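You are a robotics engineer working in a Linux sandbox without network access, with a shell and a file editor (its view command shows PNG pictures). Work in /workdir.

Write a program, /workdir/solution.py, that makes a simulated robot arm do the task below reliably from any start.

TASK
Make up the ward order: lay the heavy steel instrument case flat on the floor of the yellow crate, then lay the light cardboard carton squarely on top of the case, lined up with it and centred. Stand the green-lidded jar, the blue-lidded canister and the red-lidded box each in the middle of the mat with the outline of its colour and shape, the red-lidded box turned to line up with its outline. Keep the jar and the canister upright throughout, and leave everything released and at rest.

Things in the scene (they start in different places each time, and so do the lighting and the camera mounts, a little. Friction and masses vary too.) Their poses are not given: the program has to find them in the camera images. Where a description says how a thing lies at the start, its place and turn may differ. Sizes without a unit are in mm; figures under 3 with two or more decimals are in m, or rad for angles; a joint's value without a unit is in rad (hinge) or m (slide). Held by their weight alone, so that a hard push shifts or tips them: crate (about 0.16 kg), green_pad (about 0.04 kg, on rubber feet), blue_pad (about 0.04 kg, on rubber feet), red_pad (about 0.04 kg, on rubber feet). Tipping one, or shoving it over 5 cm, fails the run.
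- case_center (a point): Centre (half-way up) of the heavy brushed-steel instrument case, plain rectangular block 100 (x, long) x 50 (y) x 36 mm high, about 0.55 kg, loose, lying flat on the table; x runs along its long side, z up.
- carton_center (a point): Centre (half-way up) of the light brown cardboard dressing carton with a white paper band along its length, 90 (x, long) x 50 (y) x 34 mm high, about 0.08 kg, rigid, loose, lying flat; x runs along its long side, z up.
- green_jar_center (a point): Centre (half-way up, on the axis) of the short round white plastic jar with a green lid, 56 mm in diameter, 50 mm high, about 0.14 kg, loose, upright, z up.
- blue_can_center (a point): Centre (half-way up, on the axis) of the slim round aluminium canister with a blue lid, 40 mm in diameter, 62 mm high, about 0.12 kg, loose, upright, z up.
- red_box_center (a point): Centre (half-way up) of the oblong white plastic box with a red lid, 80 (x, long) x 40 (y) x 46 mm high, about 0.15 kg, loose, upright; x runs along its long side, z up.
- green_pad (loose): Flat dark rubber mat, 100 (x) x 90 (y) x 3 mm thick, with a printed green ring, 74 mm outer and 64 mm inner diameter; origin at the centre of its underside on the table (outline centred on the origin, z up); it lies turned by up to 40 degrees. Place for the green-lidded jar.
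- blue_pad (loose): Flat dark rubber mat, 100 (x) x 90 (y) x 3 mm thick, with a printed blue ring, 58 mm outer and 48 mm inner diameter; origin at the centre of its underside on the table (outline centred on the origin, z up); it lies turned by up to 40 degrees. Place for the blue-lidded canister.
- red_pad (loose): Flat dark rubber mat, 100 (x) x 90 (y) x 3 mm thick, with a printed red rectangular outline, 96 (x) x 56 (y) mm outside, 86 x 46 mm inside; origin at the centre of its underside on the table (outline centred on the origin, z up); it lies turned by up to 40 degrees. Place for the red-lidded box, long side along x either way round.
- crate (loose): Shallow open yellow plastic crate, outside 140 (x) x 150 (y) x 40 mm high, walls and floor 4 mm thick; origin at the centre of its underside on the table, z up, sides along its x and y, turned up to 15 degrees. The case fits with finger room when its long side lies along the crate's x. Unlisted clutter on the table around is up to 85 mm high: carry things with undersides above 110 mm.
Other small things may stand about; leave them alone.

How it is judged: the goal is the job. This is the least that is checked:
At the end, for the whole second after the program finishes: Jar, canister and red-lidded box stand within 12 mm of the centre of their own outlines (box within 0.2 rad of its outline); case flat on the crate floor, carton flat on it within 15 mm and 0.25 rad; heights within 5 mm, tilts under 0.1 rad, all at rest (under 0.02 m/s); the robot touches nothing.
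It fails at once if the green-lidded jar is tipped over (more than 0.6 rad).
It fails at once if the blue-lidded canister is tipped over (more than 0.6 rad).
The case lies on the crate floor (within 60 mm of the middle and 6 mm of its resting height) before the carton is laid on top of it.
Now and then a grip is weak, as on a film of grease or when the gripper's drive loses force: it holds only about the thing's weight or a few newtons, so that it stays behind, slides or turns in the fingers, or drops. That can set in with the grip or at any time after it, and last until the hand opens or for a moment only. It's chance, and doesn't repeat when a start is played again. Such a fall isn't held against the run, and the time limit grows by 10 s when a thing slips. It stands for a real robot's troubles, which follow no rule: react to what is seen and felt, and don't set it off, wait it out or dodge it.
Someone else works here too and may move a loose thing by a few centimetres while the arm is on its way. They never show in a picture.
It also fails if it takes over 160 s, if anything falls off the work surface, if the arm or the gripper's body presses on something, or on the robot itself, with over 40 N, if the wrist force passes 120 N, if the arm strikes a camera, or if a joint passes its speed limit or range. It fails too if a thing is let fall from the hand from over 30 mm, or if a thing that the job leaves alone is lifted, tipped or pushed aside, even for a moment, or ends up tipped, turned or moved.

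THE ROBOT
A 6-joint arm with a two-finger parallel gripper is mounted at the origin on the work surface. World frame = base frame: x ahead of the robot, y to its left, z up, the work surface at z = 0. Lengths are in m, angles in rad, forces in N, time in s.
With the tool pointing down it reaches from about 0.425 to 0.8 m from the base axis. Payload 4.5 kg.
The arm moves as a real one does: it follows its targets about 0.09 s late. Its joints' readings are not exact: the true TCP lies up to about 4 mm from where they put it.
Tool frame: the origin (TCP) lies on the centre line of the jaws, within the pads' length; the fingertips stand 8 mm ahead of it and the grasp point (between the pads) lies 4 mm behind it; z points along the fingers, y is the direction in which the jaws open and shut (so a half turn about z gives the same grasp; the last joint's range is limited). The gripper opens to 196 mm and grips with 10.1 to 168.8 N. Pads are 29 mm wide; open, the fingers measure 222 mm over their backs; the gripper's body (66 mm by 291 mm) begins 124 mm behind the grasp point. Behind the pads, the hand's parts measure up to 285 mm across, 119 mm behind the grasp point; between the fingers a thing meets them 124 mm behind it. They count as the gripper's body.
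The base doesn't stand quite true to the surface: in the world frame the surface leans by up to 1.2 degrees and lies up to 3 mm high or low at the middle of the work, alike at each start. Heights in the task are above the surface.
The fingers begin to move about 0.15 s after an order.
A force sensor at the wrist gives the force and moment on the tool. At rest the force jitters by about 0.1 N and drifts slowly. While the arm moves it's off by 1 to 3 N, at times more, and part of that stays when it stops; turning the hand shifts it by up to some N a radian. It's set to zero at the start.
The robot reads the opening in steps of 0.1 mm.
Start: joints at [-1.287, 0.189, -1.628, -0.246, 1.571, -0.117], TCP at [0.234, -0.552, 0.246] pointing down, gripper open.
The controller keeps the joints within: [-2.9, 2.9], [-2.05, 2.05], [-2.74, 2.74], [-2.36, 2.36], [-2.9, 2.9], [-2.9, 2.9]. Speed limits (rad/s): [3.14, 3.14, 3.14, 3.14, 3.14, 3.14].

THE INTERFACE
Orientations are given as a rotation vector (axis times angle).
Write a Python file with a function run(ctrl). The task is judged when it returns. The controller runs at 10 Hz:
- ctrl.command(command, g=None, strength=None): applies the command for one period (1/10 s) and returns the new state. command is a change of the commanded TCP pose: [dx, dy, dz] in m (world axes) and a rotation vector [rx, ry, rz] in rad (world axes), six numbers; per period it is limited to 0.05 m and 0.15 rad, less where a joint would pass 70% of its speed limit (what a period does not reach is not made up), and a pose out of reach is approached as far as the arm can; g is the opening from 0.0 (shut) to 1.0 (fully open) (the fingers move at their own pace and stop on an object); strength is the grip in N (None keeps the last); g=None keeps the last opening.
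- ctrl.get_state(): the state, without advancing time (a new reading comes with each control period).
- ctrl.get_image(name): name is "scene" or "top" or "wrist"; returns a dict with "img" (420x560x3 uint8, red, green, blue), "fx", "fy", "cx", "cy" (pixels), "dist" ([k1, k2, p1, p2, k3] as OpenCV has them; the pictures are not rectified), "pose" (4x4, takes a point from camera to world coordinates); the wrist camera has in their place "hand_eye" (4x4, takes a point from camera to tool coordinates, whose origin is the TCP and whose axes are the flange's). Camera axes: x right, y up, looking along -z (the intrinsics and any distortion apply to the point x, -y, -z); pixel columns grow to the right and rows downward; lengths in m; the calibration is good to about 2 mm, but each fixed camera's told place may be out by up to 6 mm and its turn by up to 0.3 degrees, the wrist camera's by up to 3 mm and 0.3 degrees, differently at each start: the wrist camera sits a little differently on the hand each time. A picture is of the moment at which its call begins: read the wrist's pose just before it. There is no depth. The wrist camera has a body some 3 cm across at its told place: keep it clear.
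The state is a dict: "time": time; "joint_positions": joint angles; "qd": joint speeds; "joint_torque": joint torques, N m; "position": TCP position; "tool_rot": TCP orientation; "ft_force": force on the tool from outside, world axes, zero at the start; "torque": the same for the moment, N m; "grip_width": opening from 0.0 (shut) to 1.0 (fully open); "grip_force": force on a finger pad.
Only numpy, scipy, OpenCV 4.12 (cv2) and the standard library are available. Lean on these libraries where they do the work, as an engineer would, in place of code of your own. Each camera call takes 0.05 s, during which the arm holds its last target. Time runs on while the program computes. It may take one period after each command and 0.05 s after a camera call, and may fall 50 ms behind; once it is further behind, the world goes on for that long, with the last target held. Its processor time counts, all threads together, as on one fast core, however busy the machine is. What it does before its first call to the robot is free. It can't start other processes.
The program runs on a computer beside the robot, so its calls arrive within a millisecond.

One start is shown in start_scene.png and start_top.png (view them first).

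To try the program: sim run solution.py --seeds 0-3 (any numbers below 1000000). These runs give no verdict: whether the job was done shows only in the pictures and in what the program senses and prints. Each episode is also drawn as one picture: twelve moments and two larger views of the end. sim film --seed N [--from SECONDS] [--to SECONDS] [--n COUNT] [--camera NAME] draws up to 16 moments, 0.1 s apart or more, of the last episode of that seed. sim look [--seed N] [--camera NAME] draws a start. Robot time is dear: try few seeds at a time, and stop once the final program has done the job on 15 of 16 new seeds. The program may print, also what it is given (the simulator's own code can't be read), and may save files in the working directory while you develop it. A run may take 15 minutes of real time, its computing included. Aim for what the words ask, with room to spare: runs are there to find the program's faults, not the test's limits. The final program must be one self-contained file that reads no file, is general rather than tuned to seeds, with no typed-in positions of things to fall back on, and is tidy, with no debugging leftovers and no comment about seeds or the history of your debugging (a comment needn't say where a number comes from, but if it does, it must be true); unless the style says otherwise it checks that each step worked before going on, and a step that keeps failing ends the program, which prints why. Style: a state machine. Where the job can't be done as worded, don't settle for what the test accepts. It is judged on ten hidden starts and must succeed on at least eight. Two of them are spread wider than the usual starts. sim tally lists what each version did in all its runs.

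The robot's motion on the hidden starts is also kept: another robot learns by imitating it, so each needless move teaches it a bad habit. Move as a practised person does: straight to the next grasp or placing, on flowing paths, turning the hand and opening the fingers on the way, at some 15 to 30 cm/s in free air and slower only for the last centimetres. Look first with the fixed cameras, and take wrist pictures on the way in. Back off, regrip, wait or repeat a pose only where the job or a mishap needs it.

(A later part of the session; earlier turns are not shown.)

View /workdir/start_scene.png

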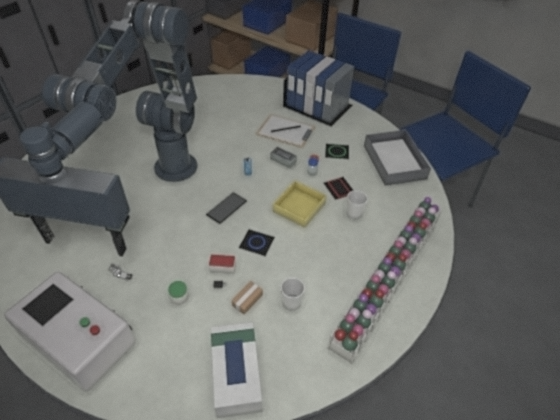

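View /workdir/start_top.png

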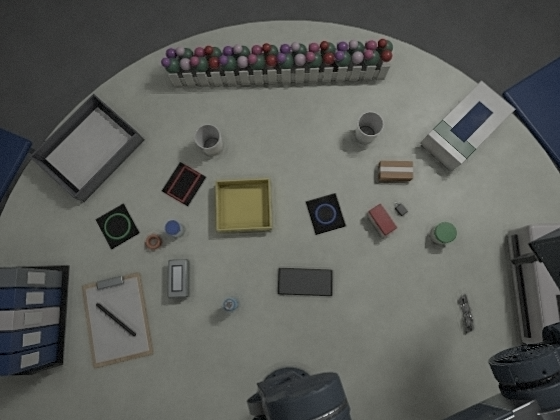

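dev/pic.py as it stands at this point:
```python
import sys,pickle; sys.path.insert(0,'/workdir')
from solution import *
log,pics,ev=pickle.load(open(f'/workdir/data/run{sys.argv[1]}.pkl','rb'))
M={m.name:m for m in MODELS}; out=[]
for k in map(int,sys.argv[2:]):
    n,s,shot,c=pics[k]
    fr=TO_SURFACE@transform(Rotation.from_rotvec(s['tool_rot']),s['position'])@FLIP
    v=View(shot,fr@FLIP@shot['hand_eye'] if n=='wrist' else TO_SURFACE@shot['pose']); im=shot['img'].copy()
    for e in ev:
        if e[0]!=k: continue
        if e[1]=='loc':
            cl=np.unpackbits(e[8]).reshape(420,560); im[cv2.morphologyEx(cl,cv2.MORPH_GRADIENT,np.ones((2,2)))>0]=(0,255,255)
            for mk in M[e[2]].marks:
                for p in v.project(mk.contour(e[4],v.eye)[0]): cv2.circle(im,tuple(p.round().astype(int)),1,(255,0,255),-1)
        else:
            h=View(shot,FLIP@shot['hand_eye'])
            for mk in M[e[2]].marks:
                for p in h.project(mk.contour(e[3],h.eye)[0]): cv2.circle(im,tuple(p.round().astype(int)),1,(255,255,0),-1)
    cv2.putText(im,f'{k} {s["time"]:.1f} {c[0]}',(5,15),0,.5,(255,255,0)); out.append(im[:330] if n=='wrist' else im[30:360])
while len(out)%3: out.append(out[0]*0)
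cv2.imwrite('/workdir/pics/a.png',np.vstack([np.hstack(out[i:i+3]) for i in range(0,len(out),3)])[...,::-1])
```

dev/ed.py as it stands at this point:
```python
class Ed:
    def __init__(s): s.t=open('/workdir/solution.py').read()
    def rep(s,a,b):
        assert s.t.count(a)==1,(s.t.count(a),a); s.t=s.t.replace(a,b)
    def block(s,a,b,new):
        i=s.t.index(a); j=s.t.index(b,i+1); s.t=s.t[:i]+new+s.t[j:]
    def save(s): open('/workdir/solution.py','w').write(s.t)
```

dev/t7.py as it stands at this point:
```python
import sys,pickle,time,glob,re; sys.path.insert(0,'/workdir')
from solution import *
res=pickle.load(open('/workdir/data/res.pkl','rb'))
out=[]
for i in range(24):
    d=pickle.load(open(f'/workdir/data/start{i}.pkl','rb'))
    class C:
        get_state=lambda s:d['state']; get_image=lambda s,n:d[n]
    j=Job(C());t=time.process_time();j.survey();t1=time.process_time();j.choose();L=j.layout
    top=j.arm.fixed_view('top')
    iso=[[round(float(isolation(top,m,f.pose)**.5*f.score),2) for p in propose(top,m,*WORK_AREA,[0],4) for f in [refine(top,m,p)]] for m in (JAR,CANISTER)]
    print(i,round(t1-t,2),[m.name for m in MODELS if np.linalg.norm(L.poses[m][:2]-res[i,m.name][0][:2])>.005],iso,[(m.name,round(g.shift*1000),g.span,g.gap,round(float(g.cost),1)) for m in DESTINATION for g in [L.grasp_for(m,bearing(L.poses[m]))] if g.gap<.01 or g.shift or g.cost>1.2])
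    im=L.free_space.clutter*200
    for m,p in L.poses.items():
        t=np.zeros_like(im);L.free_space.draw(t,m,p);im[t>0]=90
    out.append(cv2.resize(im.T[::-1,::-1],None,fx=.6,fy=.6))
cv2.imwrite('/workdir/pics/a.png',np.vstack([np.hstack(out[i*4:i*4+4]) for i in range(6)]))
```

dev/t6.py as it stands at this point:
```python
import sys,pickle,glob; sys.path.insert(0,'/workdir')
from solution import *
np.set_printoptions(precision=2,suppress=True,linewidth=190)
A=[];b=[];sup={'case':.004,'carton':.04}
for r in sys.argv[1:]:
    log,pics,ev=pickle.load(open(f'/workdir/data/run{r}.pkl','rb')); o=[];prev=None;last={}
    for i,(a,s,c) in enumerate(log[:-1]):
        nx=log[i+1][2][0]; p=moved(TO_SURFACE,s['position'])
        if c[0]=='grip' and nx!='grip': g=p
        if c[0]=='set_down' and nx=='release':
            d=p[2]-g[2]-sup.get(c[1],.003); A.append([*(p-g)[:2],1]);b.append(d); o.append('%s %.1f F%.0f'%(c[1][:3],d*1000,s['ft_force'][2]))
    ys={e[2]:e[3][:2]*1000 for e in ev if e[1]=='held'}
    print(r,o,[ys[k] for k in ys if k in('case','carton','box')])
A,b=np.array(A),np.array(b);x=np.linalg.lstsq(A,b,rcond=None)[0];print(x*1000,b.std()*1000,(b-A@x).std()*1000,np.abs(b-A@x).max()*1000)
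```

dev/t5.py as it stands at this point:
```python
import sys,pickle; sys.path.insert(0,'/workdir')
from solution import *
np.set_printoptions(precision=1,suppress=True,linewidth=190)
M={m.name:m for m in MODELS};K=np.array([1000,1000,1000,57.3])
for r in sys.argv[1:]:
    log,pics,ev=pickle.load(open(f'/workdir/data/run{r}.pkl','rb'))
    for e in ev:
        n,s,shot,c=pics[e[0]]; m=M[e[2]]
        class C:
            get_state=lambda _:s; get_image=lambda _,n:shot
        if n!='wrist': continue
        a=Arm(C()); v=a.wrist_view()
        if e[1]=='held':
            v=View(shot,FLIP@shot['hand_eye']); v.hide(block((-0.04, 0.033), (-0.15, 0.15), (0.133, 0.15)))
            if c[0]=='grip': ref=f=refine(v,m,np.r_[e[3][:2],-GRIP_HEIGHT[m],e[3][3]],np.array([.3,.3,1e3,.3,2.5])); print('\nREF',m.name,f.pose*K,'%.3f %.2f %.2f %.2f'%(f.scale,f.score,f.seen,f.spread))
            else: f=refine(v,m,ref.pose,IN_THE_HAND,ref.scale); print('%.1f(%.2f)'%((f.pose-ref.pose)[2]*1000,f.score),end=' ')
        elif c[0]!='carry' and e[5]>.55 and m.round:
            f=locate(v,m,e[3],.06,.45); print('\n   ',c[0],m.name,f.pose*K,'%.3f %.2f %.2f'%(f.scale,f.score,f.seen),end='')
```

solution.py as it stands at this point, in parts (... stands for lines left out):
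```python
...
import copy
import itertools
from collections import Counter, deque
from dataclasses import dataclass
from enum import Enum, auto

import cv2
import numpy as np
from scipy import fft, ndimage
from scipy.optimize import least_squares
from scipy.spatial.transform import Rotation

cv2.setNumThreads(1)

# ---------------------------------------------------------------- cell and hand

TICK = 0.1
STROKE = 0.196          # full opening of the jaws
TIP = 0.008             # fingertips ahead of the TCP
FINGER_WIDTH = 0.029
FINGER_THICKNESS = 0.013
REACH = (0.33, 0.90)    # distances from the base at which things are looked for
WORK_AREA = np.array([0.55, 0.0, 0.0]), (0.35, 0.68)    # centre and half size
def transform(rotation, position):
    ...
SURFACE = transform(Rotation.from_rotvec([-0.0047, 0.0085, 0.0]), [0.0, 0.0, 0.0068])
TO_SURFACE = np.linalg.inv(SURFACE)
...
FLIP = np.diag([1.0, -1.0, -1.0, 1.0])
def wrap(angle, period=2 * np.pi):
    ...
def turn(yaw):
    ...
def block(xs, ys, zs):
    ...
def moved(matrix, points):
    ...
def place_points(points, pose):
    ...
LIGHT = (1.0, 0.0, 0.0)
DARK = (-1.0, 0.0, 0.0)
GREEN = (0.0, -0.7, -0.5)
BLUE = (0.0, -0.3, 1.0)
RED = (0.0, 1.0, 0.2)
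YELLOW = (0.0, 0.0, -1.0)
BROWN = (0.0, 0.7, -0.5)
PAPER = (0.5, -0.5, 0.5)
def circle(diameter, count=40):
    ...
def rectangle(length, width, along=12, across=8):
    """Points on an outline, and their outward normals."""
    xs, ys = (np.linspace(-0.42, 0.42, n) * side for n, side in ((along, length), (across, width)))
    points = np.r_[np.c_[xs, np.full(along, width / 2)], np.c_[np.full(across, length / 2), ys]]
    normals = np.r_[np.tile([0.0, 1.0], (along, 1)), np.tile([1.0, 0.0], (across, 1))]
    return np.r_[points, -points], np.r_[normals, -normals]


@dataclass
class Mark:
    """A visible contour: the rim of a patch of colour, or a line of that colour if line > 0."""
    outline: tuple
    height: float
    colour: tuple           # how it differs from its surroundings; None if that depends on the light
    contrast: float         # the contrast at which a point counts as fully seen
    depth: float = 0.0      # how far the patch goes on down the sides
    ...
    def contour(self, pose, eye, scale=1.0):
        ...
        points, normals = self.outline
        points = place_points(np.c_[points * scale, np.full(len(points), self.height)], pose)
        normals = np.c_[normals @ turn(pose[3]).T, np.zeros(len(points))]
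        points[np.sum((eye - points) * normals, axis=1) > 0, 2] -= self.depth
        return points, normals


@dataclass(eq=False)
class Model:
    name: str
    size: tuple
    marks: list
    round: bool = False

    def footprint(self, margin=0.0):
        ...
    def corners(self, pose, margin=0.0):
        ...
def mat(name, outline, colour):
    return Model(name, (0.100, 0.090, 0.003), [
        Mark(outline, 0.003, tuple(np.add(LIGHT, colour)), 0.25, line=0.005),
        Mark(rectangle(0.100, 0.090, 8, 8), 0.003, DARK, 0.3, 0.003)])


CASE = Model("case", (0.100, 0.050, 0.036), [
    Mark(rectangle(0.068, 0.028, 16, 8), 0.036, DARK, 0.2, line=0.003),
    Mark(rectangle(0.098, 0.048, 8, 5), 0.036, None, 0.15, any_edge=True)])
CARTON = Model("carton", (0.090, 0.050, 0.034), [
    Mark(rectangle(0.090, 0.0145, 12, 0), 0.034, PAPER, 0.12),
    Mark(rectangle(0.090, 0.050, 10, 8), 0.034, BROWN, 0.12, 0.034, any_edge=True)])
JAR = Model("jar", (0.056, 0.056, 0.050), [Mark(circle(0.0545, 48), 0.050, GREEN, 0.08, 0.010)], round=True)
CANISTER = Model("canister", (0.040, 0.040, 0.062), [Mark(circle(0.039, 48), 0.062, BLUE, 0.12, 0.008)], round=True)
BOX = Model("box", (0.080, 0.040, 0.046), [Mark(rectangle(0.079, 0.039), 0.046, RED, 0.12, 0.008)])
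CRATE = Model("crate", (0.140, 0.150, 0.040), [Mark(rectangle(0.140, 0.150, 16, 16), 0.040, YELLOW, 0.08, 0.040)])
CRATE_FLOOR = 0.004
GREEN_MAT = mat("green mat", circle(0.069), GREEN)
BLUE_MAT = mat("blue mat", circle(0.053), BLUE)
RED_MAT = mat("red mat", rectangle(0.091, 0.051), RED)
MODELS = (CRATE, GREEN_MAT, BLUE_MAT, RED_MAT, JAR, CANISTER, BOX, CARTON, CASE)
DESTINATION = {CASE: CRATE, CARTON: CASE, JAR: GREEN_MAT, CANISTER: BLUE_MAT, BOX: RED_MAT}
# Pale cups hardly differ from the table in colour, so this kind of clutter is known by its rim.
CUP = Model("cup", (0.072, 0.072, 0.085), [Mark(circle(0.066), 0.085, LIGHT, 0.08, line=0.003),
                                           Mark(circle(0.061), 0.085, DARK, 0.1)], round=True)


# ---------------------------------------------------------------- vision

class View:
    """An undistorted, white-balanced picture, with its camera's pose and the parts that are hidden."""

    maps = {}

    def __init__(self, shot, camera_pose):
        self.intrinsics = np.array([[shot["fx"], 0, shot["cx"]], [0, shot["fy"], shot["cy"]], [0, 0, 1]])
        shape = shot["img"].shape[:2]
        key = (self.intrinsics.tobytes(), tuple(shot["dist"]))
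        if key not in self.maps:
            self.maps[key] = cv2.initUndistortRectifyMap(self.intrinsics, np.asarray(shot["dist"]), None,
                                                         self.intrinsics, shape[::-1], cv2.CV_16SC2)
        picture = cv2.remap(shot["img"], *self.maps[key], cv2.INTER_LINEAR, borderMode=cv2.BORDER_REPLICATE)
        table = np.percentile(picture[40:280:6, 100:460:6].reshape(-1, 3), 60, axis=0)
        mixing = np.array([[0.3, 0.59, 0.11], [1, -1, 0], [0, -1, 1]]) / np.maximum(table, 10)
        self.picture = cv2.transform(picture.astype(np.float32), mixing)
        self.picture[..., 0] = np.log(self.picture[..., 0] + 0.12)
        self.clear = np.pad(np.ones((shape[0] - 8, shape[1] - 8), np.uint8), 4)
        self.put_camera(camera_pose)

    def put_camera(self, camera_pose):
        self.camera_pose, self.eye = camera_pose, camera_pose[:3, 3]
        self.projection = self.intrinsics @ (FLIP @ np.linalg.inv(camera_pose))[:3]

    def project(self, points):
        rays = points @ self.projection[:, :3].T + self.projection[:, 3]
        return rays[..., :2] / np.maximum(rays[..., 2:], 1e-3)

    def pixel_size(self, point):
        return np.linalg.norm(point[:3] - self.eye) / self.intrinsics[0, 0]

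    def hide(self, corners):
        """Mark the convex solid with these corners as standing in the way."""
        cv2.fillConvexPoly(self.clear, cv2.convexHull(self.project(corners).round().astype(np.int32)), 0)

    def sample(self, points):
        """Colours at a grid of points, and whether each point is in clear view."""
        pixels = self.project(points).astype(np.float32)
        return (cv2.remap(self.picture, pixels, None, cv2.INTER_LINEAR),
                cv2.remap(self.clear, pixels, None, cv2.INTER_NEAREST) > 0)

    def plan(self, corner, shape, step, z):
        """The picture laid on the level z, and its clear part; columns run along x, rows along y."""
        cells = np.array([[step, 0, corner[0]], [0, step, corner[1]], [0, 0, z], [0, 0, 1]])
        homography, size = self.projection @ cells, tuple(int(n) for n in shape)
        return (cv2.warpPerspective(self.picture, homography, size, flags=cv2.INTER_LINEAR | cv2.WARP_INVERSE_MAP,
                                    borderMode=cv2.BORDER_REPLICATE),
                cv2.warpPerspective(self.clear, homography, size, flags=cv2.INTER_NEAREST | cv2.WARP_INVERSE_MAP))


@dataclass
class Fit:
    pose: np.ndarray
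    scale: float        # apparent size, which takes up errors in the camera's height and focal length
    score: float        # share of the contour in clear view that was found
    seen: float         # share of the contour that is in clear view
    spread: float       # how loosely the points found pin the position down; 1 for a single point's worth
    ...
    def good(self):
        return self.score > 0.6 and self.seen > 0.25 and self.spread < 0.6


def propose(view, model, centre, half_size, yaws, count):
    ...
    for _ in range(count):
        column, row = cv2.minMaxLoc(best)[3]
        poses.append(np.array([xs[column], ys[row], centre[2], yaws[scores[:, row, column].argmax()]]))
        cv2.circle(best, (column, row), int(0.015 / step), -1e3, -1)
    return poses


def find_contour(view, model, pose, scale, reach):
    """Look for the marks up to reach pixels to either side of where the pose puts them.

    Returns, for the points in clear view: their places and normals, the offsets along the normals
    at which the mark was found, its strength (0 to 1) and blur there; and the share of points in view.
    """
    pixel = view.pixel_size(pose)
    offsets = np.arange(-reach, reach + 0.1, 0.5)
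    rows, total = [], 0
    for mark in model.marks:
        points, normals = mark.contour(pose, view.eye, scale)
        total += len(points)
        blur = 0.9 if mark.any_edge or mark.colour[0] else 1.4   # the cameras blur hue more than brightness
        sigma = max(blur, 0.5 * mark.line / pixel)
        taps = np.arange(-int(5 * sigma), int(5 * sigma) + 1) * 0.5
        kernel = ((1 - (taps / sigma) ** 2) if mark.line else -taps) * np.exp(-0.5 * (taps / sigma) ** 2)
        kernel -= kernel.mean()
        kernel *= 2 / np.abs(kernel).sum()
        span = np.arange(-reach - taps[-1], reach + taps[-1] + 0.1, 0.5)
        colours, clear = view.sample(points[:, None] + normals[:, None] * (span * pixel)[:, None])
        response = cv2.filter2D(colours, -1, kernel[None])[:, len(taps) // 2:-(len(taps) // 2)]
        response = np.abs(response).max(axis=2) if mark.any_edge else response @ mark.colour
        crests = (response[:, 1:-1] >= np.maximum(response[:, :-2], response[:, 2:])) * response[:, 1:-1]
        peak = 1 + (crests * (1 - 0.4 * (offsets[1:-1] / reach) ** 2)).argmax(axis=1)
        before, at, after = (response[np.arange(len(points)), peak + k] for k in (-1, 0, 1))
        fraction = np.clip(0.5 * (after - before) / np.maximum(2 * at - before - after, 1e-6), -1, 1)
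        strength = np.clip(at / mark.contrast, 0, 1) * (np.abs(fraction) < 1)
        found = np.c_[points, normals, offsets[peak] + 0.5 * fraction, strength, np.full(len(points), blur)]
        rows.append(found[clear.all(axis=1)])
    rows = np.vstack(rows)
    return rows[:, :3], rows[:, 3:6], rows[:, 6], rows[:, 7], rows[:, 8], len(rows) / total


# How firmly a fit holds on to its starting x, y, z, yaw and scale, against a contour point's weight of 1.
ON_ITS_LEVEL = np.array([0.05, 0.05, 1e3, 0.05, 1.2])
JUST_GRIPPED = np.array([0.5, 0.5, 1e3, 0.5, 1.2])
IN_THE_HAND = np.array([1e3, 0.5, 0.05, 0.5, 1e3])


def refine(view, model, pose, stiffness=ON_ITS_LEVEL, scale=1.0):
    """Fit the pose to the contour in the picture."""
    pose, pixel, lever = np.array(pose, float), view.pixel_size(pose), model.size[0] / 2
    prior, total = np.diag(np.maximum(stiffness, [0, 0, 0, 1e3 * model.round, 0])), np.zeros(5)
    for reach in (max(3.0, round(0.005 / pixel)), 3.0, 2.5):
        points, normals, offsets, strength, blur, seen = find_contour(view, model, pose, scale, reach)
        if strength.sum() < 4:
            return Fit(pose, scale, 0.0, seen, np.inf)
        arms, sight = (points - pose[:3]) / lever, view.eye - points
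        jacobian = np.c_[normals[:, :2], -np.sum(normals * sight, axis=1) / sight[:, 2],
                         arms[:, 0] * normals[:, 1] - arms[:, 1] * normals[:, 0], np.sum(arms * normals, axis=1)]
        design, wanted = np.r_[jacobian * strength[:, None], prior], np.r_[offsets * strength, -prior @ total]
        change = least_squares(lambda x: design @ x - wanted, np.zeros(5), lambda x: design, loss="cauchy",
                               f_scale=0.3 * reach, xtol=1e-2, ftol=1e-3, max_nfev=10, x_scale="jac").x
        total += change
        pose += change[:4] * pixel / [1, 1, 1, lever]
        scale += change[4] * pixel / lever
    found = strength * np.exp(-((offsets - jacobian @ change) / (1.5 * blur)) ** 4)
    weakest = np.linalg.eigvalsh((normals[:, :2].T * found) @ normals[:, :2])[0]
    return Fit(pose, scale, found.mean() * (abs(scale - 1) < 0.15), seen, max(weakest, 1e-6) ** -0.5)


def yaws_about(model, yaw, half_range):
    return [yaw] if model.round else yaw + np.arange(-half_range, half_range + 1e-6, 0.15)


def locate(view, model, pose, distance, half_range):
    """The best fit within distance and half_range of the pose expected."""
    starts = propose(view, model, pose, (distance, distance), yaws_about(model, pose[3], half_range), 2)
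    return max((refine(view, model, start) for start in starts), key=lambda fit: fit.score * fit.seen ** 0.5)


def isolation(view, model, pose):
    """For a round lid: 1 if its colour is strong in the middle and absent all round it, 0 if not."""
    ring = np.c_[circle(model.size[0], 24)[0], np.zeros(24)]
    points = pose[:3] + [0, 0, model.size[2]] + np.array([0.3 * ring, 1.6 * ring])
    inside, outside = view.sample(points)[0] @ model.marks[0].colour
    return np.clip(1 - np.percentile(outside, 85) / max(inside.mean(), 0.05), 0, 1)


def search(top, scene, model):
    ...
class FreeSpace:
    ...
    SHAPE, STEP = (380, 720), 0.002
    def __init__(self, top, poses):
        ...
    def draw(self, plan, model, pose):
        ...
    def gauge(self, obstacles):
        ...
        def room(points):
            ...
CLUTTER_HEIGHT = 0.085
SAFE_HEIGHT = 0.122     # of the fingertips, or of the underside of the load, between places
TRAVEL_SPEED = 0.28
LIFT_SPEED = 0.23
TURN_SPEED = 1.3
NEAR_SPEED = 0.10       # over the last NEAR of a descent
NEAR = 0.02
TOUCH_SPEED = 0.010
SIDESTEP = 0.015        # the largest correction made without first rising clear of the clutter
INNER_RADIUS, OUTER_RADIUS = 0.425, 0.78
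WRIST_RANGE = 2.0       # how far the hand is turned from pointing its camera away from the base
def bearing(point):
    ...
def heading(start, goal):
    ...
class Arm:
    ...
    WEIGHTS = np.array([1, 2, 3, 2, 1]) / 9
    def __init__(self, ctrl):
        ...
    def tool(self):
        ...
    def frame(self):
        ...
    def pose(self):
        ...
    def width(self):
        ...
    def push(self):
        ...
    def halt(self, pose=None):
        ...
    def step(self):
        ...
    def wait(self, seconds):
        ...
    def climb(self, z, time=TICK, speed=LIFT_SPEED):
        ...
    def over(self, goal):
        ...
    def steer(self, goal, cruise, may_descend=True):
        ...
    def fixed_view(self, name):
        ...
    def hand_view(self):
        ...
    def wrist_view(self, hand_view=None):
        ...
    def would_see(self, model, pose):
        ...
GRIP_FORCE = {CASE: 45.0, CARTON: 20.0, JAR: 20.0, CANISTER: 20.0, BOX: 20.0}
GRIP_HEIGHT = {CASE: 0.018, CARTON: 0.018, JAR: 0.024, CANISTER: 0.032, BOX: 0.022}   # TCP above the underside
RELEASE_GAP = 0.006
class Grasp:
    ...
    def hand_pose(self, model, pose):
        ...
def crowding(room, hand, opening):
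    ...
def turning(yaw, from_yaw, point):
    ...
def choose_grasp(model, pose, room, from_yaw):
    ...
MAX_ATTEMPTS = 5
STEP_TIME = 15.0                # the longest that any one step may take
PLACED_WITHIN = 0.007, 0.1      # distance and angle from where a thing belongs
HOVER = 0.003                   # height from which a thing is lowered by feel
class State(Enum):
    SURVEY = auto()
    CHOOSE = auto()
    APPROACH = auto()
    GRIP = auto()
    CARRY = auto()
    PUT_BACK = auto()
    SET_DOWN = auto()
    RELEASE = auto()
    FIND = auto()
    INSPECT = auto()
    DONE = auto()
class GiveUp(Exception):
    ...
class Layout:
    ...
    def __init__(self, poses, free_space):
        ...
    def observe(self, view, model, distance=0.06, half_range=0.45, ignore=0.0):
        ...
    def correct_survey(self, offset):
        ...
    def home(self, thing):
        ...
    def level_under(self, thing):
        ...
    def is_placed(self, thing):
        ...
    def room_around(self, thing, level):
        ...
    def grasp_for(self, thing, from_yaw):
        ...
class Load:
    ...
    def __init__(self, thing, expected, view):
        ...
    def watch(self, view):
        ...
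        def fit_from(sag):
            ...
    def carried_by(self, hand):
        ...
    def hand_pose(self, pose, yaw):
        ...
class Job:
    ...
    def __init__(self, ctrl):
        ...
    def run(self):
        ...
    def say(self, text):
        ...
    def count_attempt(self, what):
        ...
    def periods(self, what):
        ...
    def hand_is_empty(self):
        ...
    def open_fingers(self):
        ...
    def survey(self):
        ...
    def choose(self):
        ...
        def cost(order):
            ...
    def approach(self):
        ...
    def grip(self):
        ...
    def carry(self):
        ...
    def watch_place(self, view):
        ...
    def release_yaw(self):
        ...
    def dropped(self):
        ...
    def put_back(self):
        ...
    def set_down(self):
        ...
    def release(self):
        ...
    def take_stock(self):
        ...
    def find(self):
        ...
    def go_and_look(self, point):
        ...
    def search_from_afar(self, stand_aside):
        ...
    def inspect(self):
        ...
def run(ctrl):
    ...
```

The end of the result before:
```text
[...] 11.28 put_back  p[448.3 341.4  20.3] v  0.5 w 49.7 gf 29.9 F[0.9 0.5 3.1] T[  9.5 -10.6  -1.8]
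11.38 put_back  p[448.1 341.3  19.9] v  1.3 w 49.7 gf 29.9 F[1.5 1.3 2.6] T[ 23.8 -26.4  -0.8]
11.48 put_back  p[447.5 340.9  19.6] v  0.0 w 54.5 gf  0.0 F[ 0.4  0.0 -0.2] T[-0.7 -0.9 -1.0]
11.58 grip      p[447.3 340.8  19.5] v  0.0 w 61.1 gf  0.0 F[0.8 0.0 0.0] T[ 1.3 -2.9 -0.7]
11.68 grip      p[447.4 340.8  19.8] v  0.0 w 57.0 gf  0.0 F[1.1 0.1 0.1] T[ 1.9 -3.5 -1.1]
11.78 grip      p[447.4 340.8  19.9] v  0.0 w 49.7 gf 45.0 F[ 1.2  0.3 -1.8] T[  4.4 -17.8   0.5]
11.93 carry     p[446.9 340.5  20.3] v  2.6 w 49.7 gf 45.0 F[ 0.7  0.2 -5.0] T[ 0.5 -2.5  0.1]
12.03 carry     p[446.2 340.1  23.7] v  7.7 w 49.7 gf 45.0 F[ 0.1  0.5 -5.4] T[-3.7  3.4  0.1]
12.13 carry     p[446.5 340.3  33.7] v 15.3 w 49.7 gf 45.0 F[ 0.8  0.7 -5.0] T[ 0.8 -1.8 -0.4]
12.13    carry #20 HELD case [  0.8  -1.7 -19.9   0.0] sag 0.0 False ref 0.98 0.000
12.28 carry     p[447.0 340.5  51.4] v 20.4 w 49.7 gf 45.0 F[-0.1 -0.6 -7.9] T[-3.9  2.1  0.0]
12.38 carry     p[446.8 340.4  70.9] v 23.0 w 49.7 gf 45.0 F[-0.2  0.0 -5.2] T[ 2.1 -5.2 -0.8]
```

```bash
cd /workdir; python3 dev/pic.py 17 51 52 55; cp pics/a.png pics/b.png; python3 dev/pic.py 19 37 39 40; cp pics/a.png pics/c.png;  python3 dev/pic.py 14 67 68 73; python3 -c "
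import cv2,numpy as np
im=np.vstack([cv2.imread(f'pics/{n}.png') for n in 'bca']); im=np.hstack([im[:,k*560+110:k*560+410] for k in range(3)]); im=np.vstack([im[k*330+90:k*330+320] for k in range(3)])
cv2.imwrite('pics/a.png',cv2.resize(im,None,fx=2,fy=2,interpolation=cv2.INTER_CUBIC))"
```

View /workdir/pics/a.png

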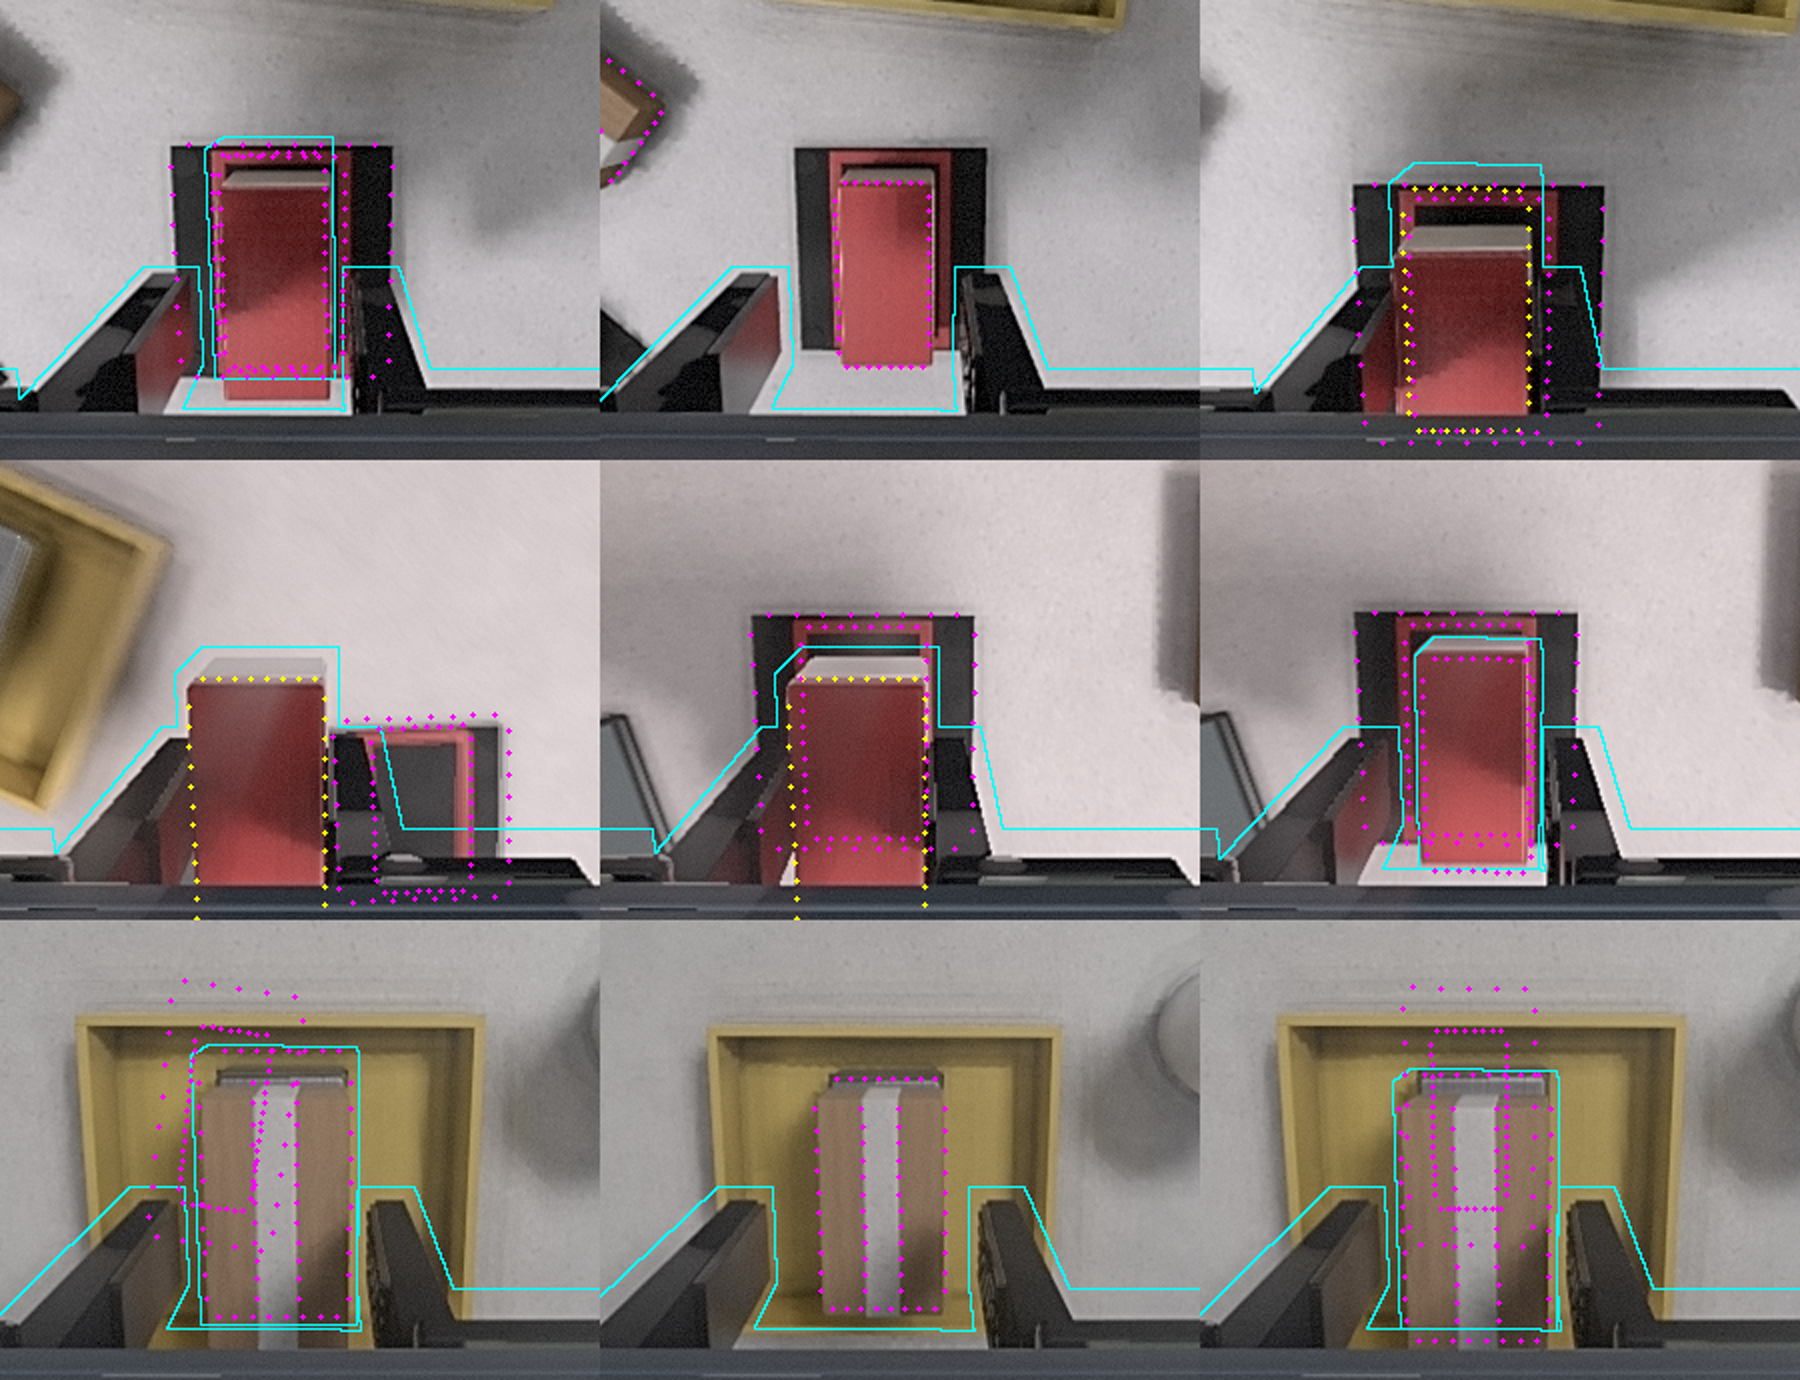

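```bash
cd /workdir; python3 - <<'E'
import sys; sys.path.insert(0,'dev')
from ed import Ed
e=Ed()
e.block('def find_contour(','# How firmly','''def edge_response(colours, mark, sigma):
    """How much each place in rows of colours, sampled outwards every half pixel, looks like the mark."""
    taps = np.arange(-int(5 * sigma), int(5 * sigma) + 1) * 0.5 / sigma
    kernel = ((1 - taps ** 2) if mark.line else -taps) * np.exp(-0.5 * taps ** 2)
    kernel -= kernel.mean()
    response = cv2.filter2D(colours, -1, kernel[None] * 2 / np.abs(kernel).sum())
    return (np.abs(response).max(axis=2) if mark.any_edge else response @ mark.colour) / mark.contrast


def filled(colours, mark, samples):
    """How far (0 to 1) the mark's colour fills the samples just inside each place in rows of colours."""
    saturation = colours @ mark.colour * np.exp(-colours[..., 0])
    lowest = ndimage.minimum_filter1d(saturation, samples, origin=(samples - 1) // 2, mode="nearest")
    return np.clip(np.roll(lowest, 4, axis=1) / mark.contrast, 0, 1)


def find_contour(view, model, pose, scale, reach):
    """Look for the marks up to reach pixels to either side of where the pose puts them.

    Returns, for the points in clear view: their places and normals, the offsets along the normals
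    at which the mark was found, its strength (0 to 1) and blur there; and the share of points in view.
    """
    pixel = view.pixel_size(pose)
    span = np.arange(-reach - 16, reach + 12.1, 0.5)
    window = np.abs(span) <= reach
    offsets, rows, total = span[window], [], 0
    for mark in model.marks:
        points, normals = mark.contour(pose, view.eye, scale)
        total += len(points)
        blur = 0.9 if mark.any_edge or mark.colour[0] else 1.4   # the cameras blur hue more than brightness
        sigma = max(blur, 0.5 * mark.line / pixel)
        colours, clear = view.sample(points[:, None] + normals[:, None] * (span * pixel)[:, None])
        response = edge_response(colours, mark, sigma)[:, window]
        crests = (response[:, 1:-1] >= np.maximum(response[:, :-2], response[:, 2:])) * response[:, 1:-1]
        if mark.depth and not mark.colour[0]:
            crests *= filled(colours, mark, int(np.clip(0.012 / pixel, 2, 24)))[:, window][:, 1:-1]
        peak = (crests * (1 - 0.4 * (offsets[1:-1] / reach) ** 2)).argmax(axis=1)
        each = np.arange(len(points))
        before, at, after = (response[each, peak + k] for k in range(3))
        fraction = np.clip(0.5 * (after - before) / np.maximum(2 * at - before - after, 1e-6), -1, 1)
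        found = np.c_[points, normals, offsets[peak + 1] + 0.5 * fraction,
                      np.clip(crests[each, peak], 0, 1), np.full(len(points), blur)]
        rows.append(found[clear[:, np.abs(span) <= reach + 1.5 * sigma].all(axis=1)])
    rows = np.vstack(rows)
    return rows[:, :3], rows[:, 3:6], rows[:, 6], rows[:, 7], rows[:, 8], len(rows) / total


''')
e.block('        design, wanted = ','        total += change','''        change = np.zeros(5)
        for tolerance in np.array([2.0, 0.6, 0.4, 0.3]) * reach:
            weights = strength / np.hypot(1, (offsets - jacobian @ change) / tolerance)
            change = np.linalg.lstsq(np.r_[jacobian * weights[:, None], prior],
                                     np.r_[offsets * weights, -prior @ total], rcond=None)[0]
''')
e.block('    weakest = ','def yaws_about','''    covariance = np.linalg.inv((jacobian.T * found) @ jacobian + prior ** 2)
    return Fit(pose, scale, found.mean(), seen, np.sqrt(np.linalg.eigvalsh(covariance[:2, :2])[1]))


''')
e.rep('from scipy.optimize import least_squares\n','')
e.rep('[0.05, 0.05, 1e3, 0.05, 1.2]','[0.05, 0.05, 1e3, 0.3, 1.8]');e.rep('[0.5, 0.5, 1e3, 0.5, 1.2]','[0.5, 0.5, 1e3, 0.5, 1.8]')
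e.rep('self.seen > 0.25 and self.spread < 0.6','self.seen > 0.15 and self.spread < 0.9')
e.rep('how loosely the points found pin the position down; 1 for a single point\'s worth','error of the position, as a multiple of the error of one contour point')
e.block('    starts = propose(view, model, pose, (distance','def isolation','''    fits = [refine(view, model, start) for start in
            [pose] + propose(view, model, pose, (distance, distance), yaws_about(model, pose[3], half_range), 2)]
    merits = [fit.score * min(fit.seen, 0.4) ** 0.5 * (1.0 if fit.good else 0.5) for fit in fits]
    return fits[np.argmax(np.array(merits) * [1.06, 1, 1])]


''')
e.rep('"""The best fit within distance and half_range of the pose expected."""','"""The best fit within distance and half_range of the pose expected, which is slightly favoured."""')
e.rep('Mark(rectangle(0.090, 0.050, 10, 8), 0.034, BROWN','Mark(beside_band(*rectangle(0.090, 0.050, 10, 12)), 0.034, BROWN')
e.rep('@dataclass\nclass Mark','''def beside_band(points, normals):
    """The part of the carton's outline that its paper band doesn't cross."""
    brown = np.abs(points[:, 1]) > 0.009
    return points[brown], normals[brown]


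@dataclass
class Mark''')
e.save()
E
cat > dev/t8.py <<'E'
import sys,pickle,time; sys.path.insert(0,'/workdir')
from solution import *
from collections import defaultdict
np.set_printoptions(precision=1,suppress=True,linewidth=190)
M={m.name:m for m in MODELS};K=np.array([1000,1000,1000,57.3]); st=defaultdict(list);tt=[]
for r in sys.argv[1:]:
    log,pics,ev=pickle.load(open(f'/workdir/data/run{r}.pkl','rb')); groups=defaultdict(list); once=set()
    for e in ev:
        n,s,shot,c=pics[e[0]]; m=M[e[2]]
        class C:
            get_state=lambda _:s; get_image=lambda _,n:shot
        if n!='wrist' or c is None: continue
        a=Arm(C()); v=a.wrist_view()
        if e[1]=='loc':
            v.clear=np.unpackbits(e[8]).reshape(420,560); t=time.process_time()
            f=locate(v,m,e[3],.03 if c[0]=='release' else .06,.45); tt.append(time.process_time()-t)
            if c[0]=='release' and c[1]==m.name:
                d=(f.pose-e[3])*K; st['rel '+m.name].append((np.hypot(*d[:2]),f.score,f.spread,f.good))
                if np.hypot(*d[:2])>3.5 or not f.good or f.score<.75: print('release',r,e[0],m.name,d,'%.2f %.2f %.2f'%(f.score,f.seen,f.spread))
            elif f.good and c[0] in('carry','approach'): groups[c,m.name].append((e[0],f))
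        else:
            if (r,m) not in once:
                once.add((r,m)); k=e[0]-1; s0=pics[k][1]; v0=View(pics[k][2],FLIP@shot['hand_eye']); v0.hide(block((-0.04, 0.033), (-0.15, 0.15), (0.133, 0.15)))
                L=Load(m,np.r_[e[3][:2],-GRIP_HEIGHT[m],e[3][3]],v0); st['ref '+m.name].append((np.hypot(*L.pose[:2])*1000,L.reference.score,L.reference.spread,1))
            v=a.hand_view(); f=refine(v,m,L.reference.pose,IN_THE_HAND,L.reference.scale); st['sag '+m.name].append((abs(L.reference.pose[2]-f.pose[2])*1000,f.score/L.reference.score,0,1))
            L.watch(v)
            if L.slipped: print('SLIP',r,e[0],m.name,L.sag); L.slipped=False;L.sag=0
    for (c,m),fs in groups.items():
        med=np.median([f.pose for _,f in fs],0)
        for k,f in fs:
            d=np.hypot(*(f.pose-med)[:2])*1000; st[c[0]+' '+m].append((d,f.score,f.spread,1))
            if d>4: print(c,r,k,m,round(d,1),'%.2f %.2f %.2f %.3f'%(f.score,f.seen,f.spread,f.scale))
for k in sorted(st):
    a=np.array(st[k],float); print(f'{k:22s} n{len(a):4d} err med {np.median(a[:,0]):.1f} max {a[:,0].max():.1f} score min {a[:,1].min():.2f} med {np.median(a[:,1]):.2f} spread max {a[:,2].max():.2f} good {a[:,3].mean():.2f}')
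print(np.mean(tt),np.max(tt))
E
python3 dev/t8.py $(seq 3 19); python3 dev/t7.py | cut -c1-90
```

```text
SLIP 4 45 case 0.010014032441432223
SLIP 4 46 case 0.00836704566644434
SLIP 4 48 case 0.011355440356294919
SLIP 4 49 case 0.01103973291281118
SLIP 4 50 case 0.011741924046138833
SLIP 4 51 case 0.011401031196173809
SLIP 5 19 canister 0.012813007044197855
('approach', 'jar') 9 3 jar 23.6 1.00 0.38 0.65 0.999
('approach', 'carton') 14 68 carton 206.0 0.91 1.00 0.31 1.000
('approach', 'carton') 14 69 carton 206.6 0.94 0.87 0.53 0.989
('carry', 'carton') 14 72 case 48.2 0.60 0.59 0.52 0.998
('carry', 'case') 15 25 crate 4.1 1.00 0.61 0.31 0.998
SLIP 17 55 box 0.046
SLIP 17 57 box 0.046
SLIP 17 59 box 0.046
SLIP 17 61 box 0.046
('approach', 'box') 17 52 box 295.1 0.93 1.00 0.25 1.004
('approach', 'box') 17 53 box 295.3 0.87 1.00 0.25 1.001
release 19 40 box [-0.9 -2.3  0.  -2.5] 0.73 0.70 0.54
SLIP 19 46 box 0.046
SLIP 19 48 box 0.046
('approach', 'box') 19 41 box 485.6 0.72 1.00 0.29 1.001
('approach', 'box') 19 42 box 485.0 0.69 1.00 0.30 0.995
approach box           n  61 err med 0.5 max 485.6 score min 0.69 med 1.00 spread max 0.51 good 1.00
approach canister      n  48 err med 0.6 max 2.2 score min 0.87 med 1.00 spread max 0.67 good 1.00
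approach carton        n  65 err med 0.5 max 206.6 score min 0.75 med 0.96 spread max 0.55 good 1.00
approach case          n  68 err med 0.6 max 2.8 score min 0.61 med 0.94 spread max 0.76 good 1.00
approach crate         n   8 err med 0.0 max 0.0 score min 0.94 med 0.99 spread max 0.32 good 1.00
approach jar           n  46 err med 0.6 max 23.6 score min 0.97 med 1.00 spread max 0.67 good 1.00
carry blue mat         n  67 err med 0.6 max 2.5 score min 0.75 med 1.00 spread max 0.68 good 1.00
carry case             n  36 err med 0.6 max 48.2 score min 0.60 med 0.98 spread max 0.76 good 1.00
carry crate            n  75 err med 0.9 max 4.1 score min 0.76 med 1.00 spread max 0.89 good 1.00
carry green mat        n  63 err med 0.4 max 2.8 score min 0.82 med 1.00 spread max 0.86 good 1.00
carry red mat          n  70 err med 0.7 max 3.1 score min 0.74 med 1.00 spread max 0.71 good 1.00
ref box                n  17 err med 1.3 max 2.9 score min 0.22 med 0.91 spread max 1.78 good 1.00
ref canister           n  17 err med 1.2 max 2.9 score min 0.00 med 0.79 spread max inf good 1.00
ref carton             n  15 err med 0.8 max 4.3 score min 0.17 med 0.92 spread max 1.21 good 1.00
ref case               n  17 err med 1.1 max 2.9 score min 0.48 med 0.90 spread max 0.73 good 1.00
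ref jar                n  16 err med 1.1 max 2.6 score min 0.00 med 0.88 spread max inf good 1.00
rel box                n  17 err med 1.2 max 2.5 score min 0.73 med 0.98 spread max 0.58 good 1.00
rel canister           n  17 err med 0.7 max 2.9 score min 0.80 med 0.91 spread max 0.27 good 1.00
rel carton             n  16 err med 0.8 max 3.1 score min 0.85 med 0.92 spread max 0.67 good 1.00
rel case               n  17 err med 0.8 max 2.5 score min 0.87 med 0.94 spread max 0.23 good 1.00
rel jar                n  16 err med 0.7 max 2.8 score min 0.87 med 0.92 spread max 0.23 good 1.00
sag box                n 137 err med 1.1 max 8.6 score min 0.54 med 1.00 spread max 0.00 good 1.00
sag canister           n 126 err med 0.7 max 12.8 score min 0.71 med 0.99 spread max 0.00 good 1.00
sag carton             n  85 err med 0.7 max 6.4 score min 0.80 med 1.01 spread max 0.00 good 1.00
sag case               n 105 err med 1.3 max 11.7 score min 0.90 med 1.01 spread max 0.00 good 1.00
sag jar                n 110 err med 2.1 max 12.4 score min 0.73 med 0.97 spread max 0.00 good 1.00
0.02680667949605416 0.05918640099999806
0 2.01 [] [[0.99, 0.0, 0.0, 0.0], [1.0, 0.0, 0.26, 0.0]] []
1 1.89 [] [[0.99, 0.0, 0.0, 0.0], [0.98, 0.0, 0.0, 0.0]] []
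2 2.02 [] [[0.99, 0.0, 0.0, 0.0], [0.99, 0.0, 0.42, 0.0]] []
3 1.79 [] [[0.98, 0.0, 0.0, 0.46], [0.99, 0.0, 0.0, 0.0]] []
4 1.99 [] [[0.99, 0.0, 0.0, 0.0], [0.98, 0.69, 0.0, 0.0]] []
5 1.88 [] [[0.98, 0.0, 0.0, 0.0], [0.98, 0.0, 0.52, 0.0]] []
6 1.84 [] [[0.98, 0.0, 0.0, 0.0], [0.97, 0.0, 0.0, 0.57]] [('case', 0, 0.05, 0.008, 0.7)]
7 1.81 [] [[0.99, 0.0, 0.0, 0.0], [0.98, 0.0, 0.0, 0.0]] []
8 1.77 [] [[0.98, 0.0, 0.0, 0.0], [0.98, 0.64, 0.0, 0.0]] []
9 1.18 [] [[0.99, 0.0, 0.0, 0.0], [0.98, 0.28, 0.0, 0.48]] [('box', 0, 0.04, 0.008, 1.3)]
10 1.29 [] [[1.0, 0.0, 0.0, 0.0], [0.97, 0.49, 0.0, 0.0]] []
11 1.16 [] [[1.0, 0.0, 0.0, 0.0], [0.97, 0.69, 0.0, 0.0]] [('case', 0, 0.05, 0.008, 2.0)]
12 1.85 [] [[1.0, 0.0, 0.0, 0.0], [0.97, 0.64, 0.0, 0.0]] []
13 1.61 [] [[0.98, 0.0, 0.0, 0.0], [0.86, 0.0, 0.0, 0.25]] []
14 1.86 [] [[0.99, 0.0, 0.0, 0.0], [0.97, 0.62, 0.0, 0.0]] []
15 1.83 [] [[0.99, 0.0, 0.22, 0.0], [0.98, 0.45, 0.0, 0.0]] []
16 1.44 [] [[0.99, 0.0, 0.0, 0.52], [0.98, 0.72, 0.0, 0.0]] []
17 1.64 [] [[0.98, 0.0, 0.0, 0.0], [0.97, 0.0, 0.0, 0.0]] []
18 2.88 [] [[0.99, 0.0, 0.0, 0.0], [0.99, 0.0, 0.53, 0.0]] []
19 1.51 [] [[0.97, 0.0, 0.0, 0.0], [0.97, 0.58, 0.0, 0.0]] []
20 1.46 [] [[0.98, 0.0, 0.0, 0.0], [1.0, 0.66, 0.0, 0.03]] []
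21 1.15 [] [[1.0, 0.0, 0.53, 0.47], [0.97, 0.0, 0.0, 0.38]] []
22 1.17 [] [[0.98, 0.0, 0.0, 0.0], [0.99, 0.0, 0.0, 0.0]] []
23 1.03 [] [[0.99, 0.0, 0.0, 0.0], [0.98, 0.65, 0.0, 0.0]] [('case', 8, 0.05, 0.008, 1.4)]
/workdir/dev/t8.py:25: RuntimeWarning: divide by zero encountered in scalar divide
  v=a.hand_view(); f=refine(v,m,L.reference.pose,IN_THE_HAND,L.reference.scale); st['sag '+m.name].append((abs(L.reference.pose[2]-f.pose[2])*1000,f.score/L.reference.score,0,1))
```

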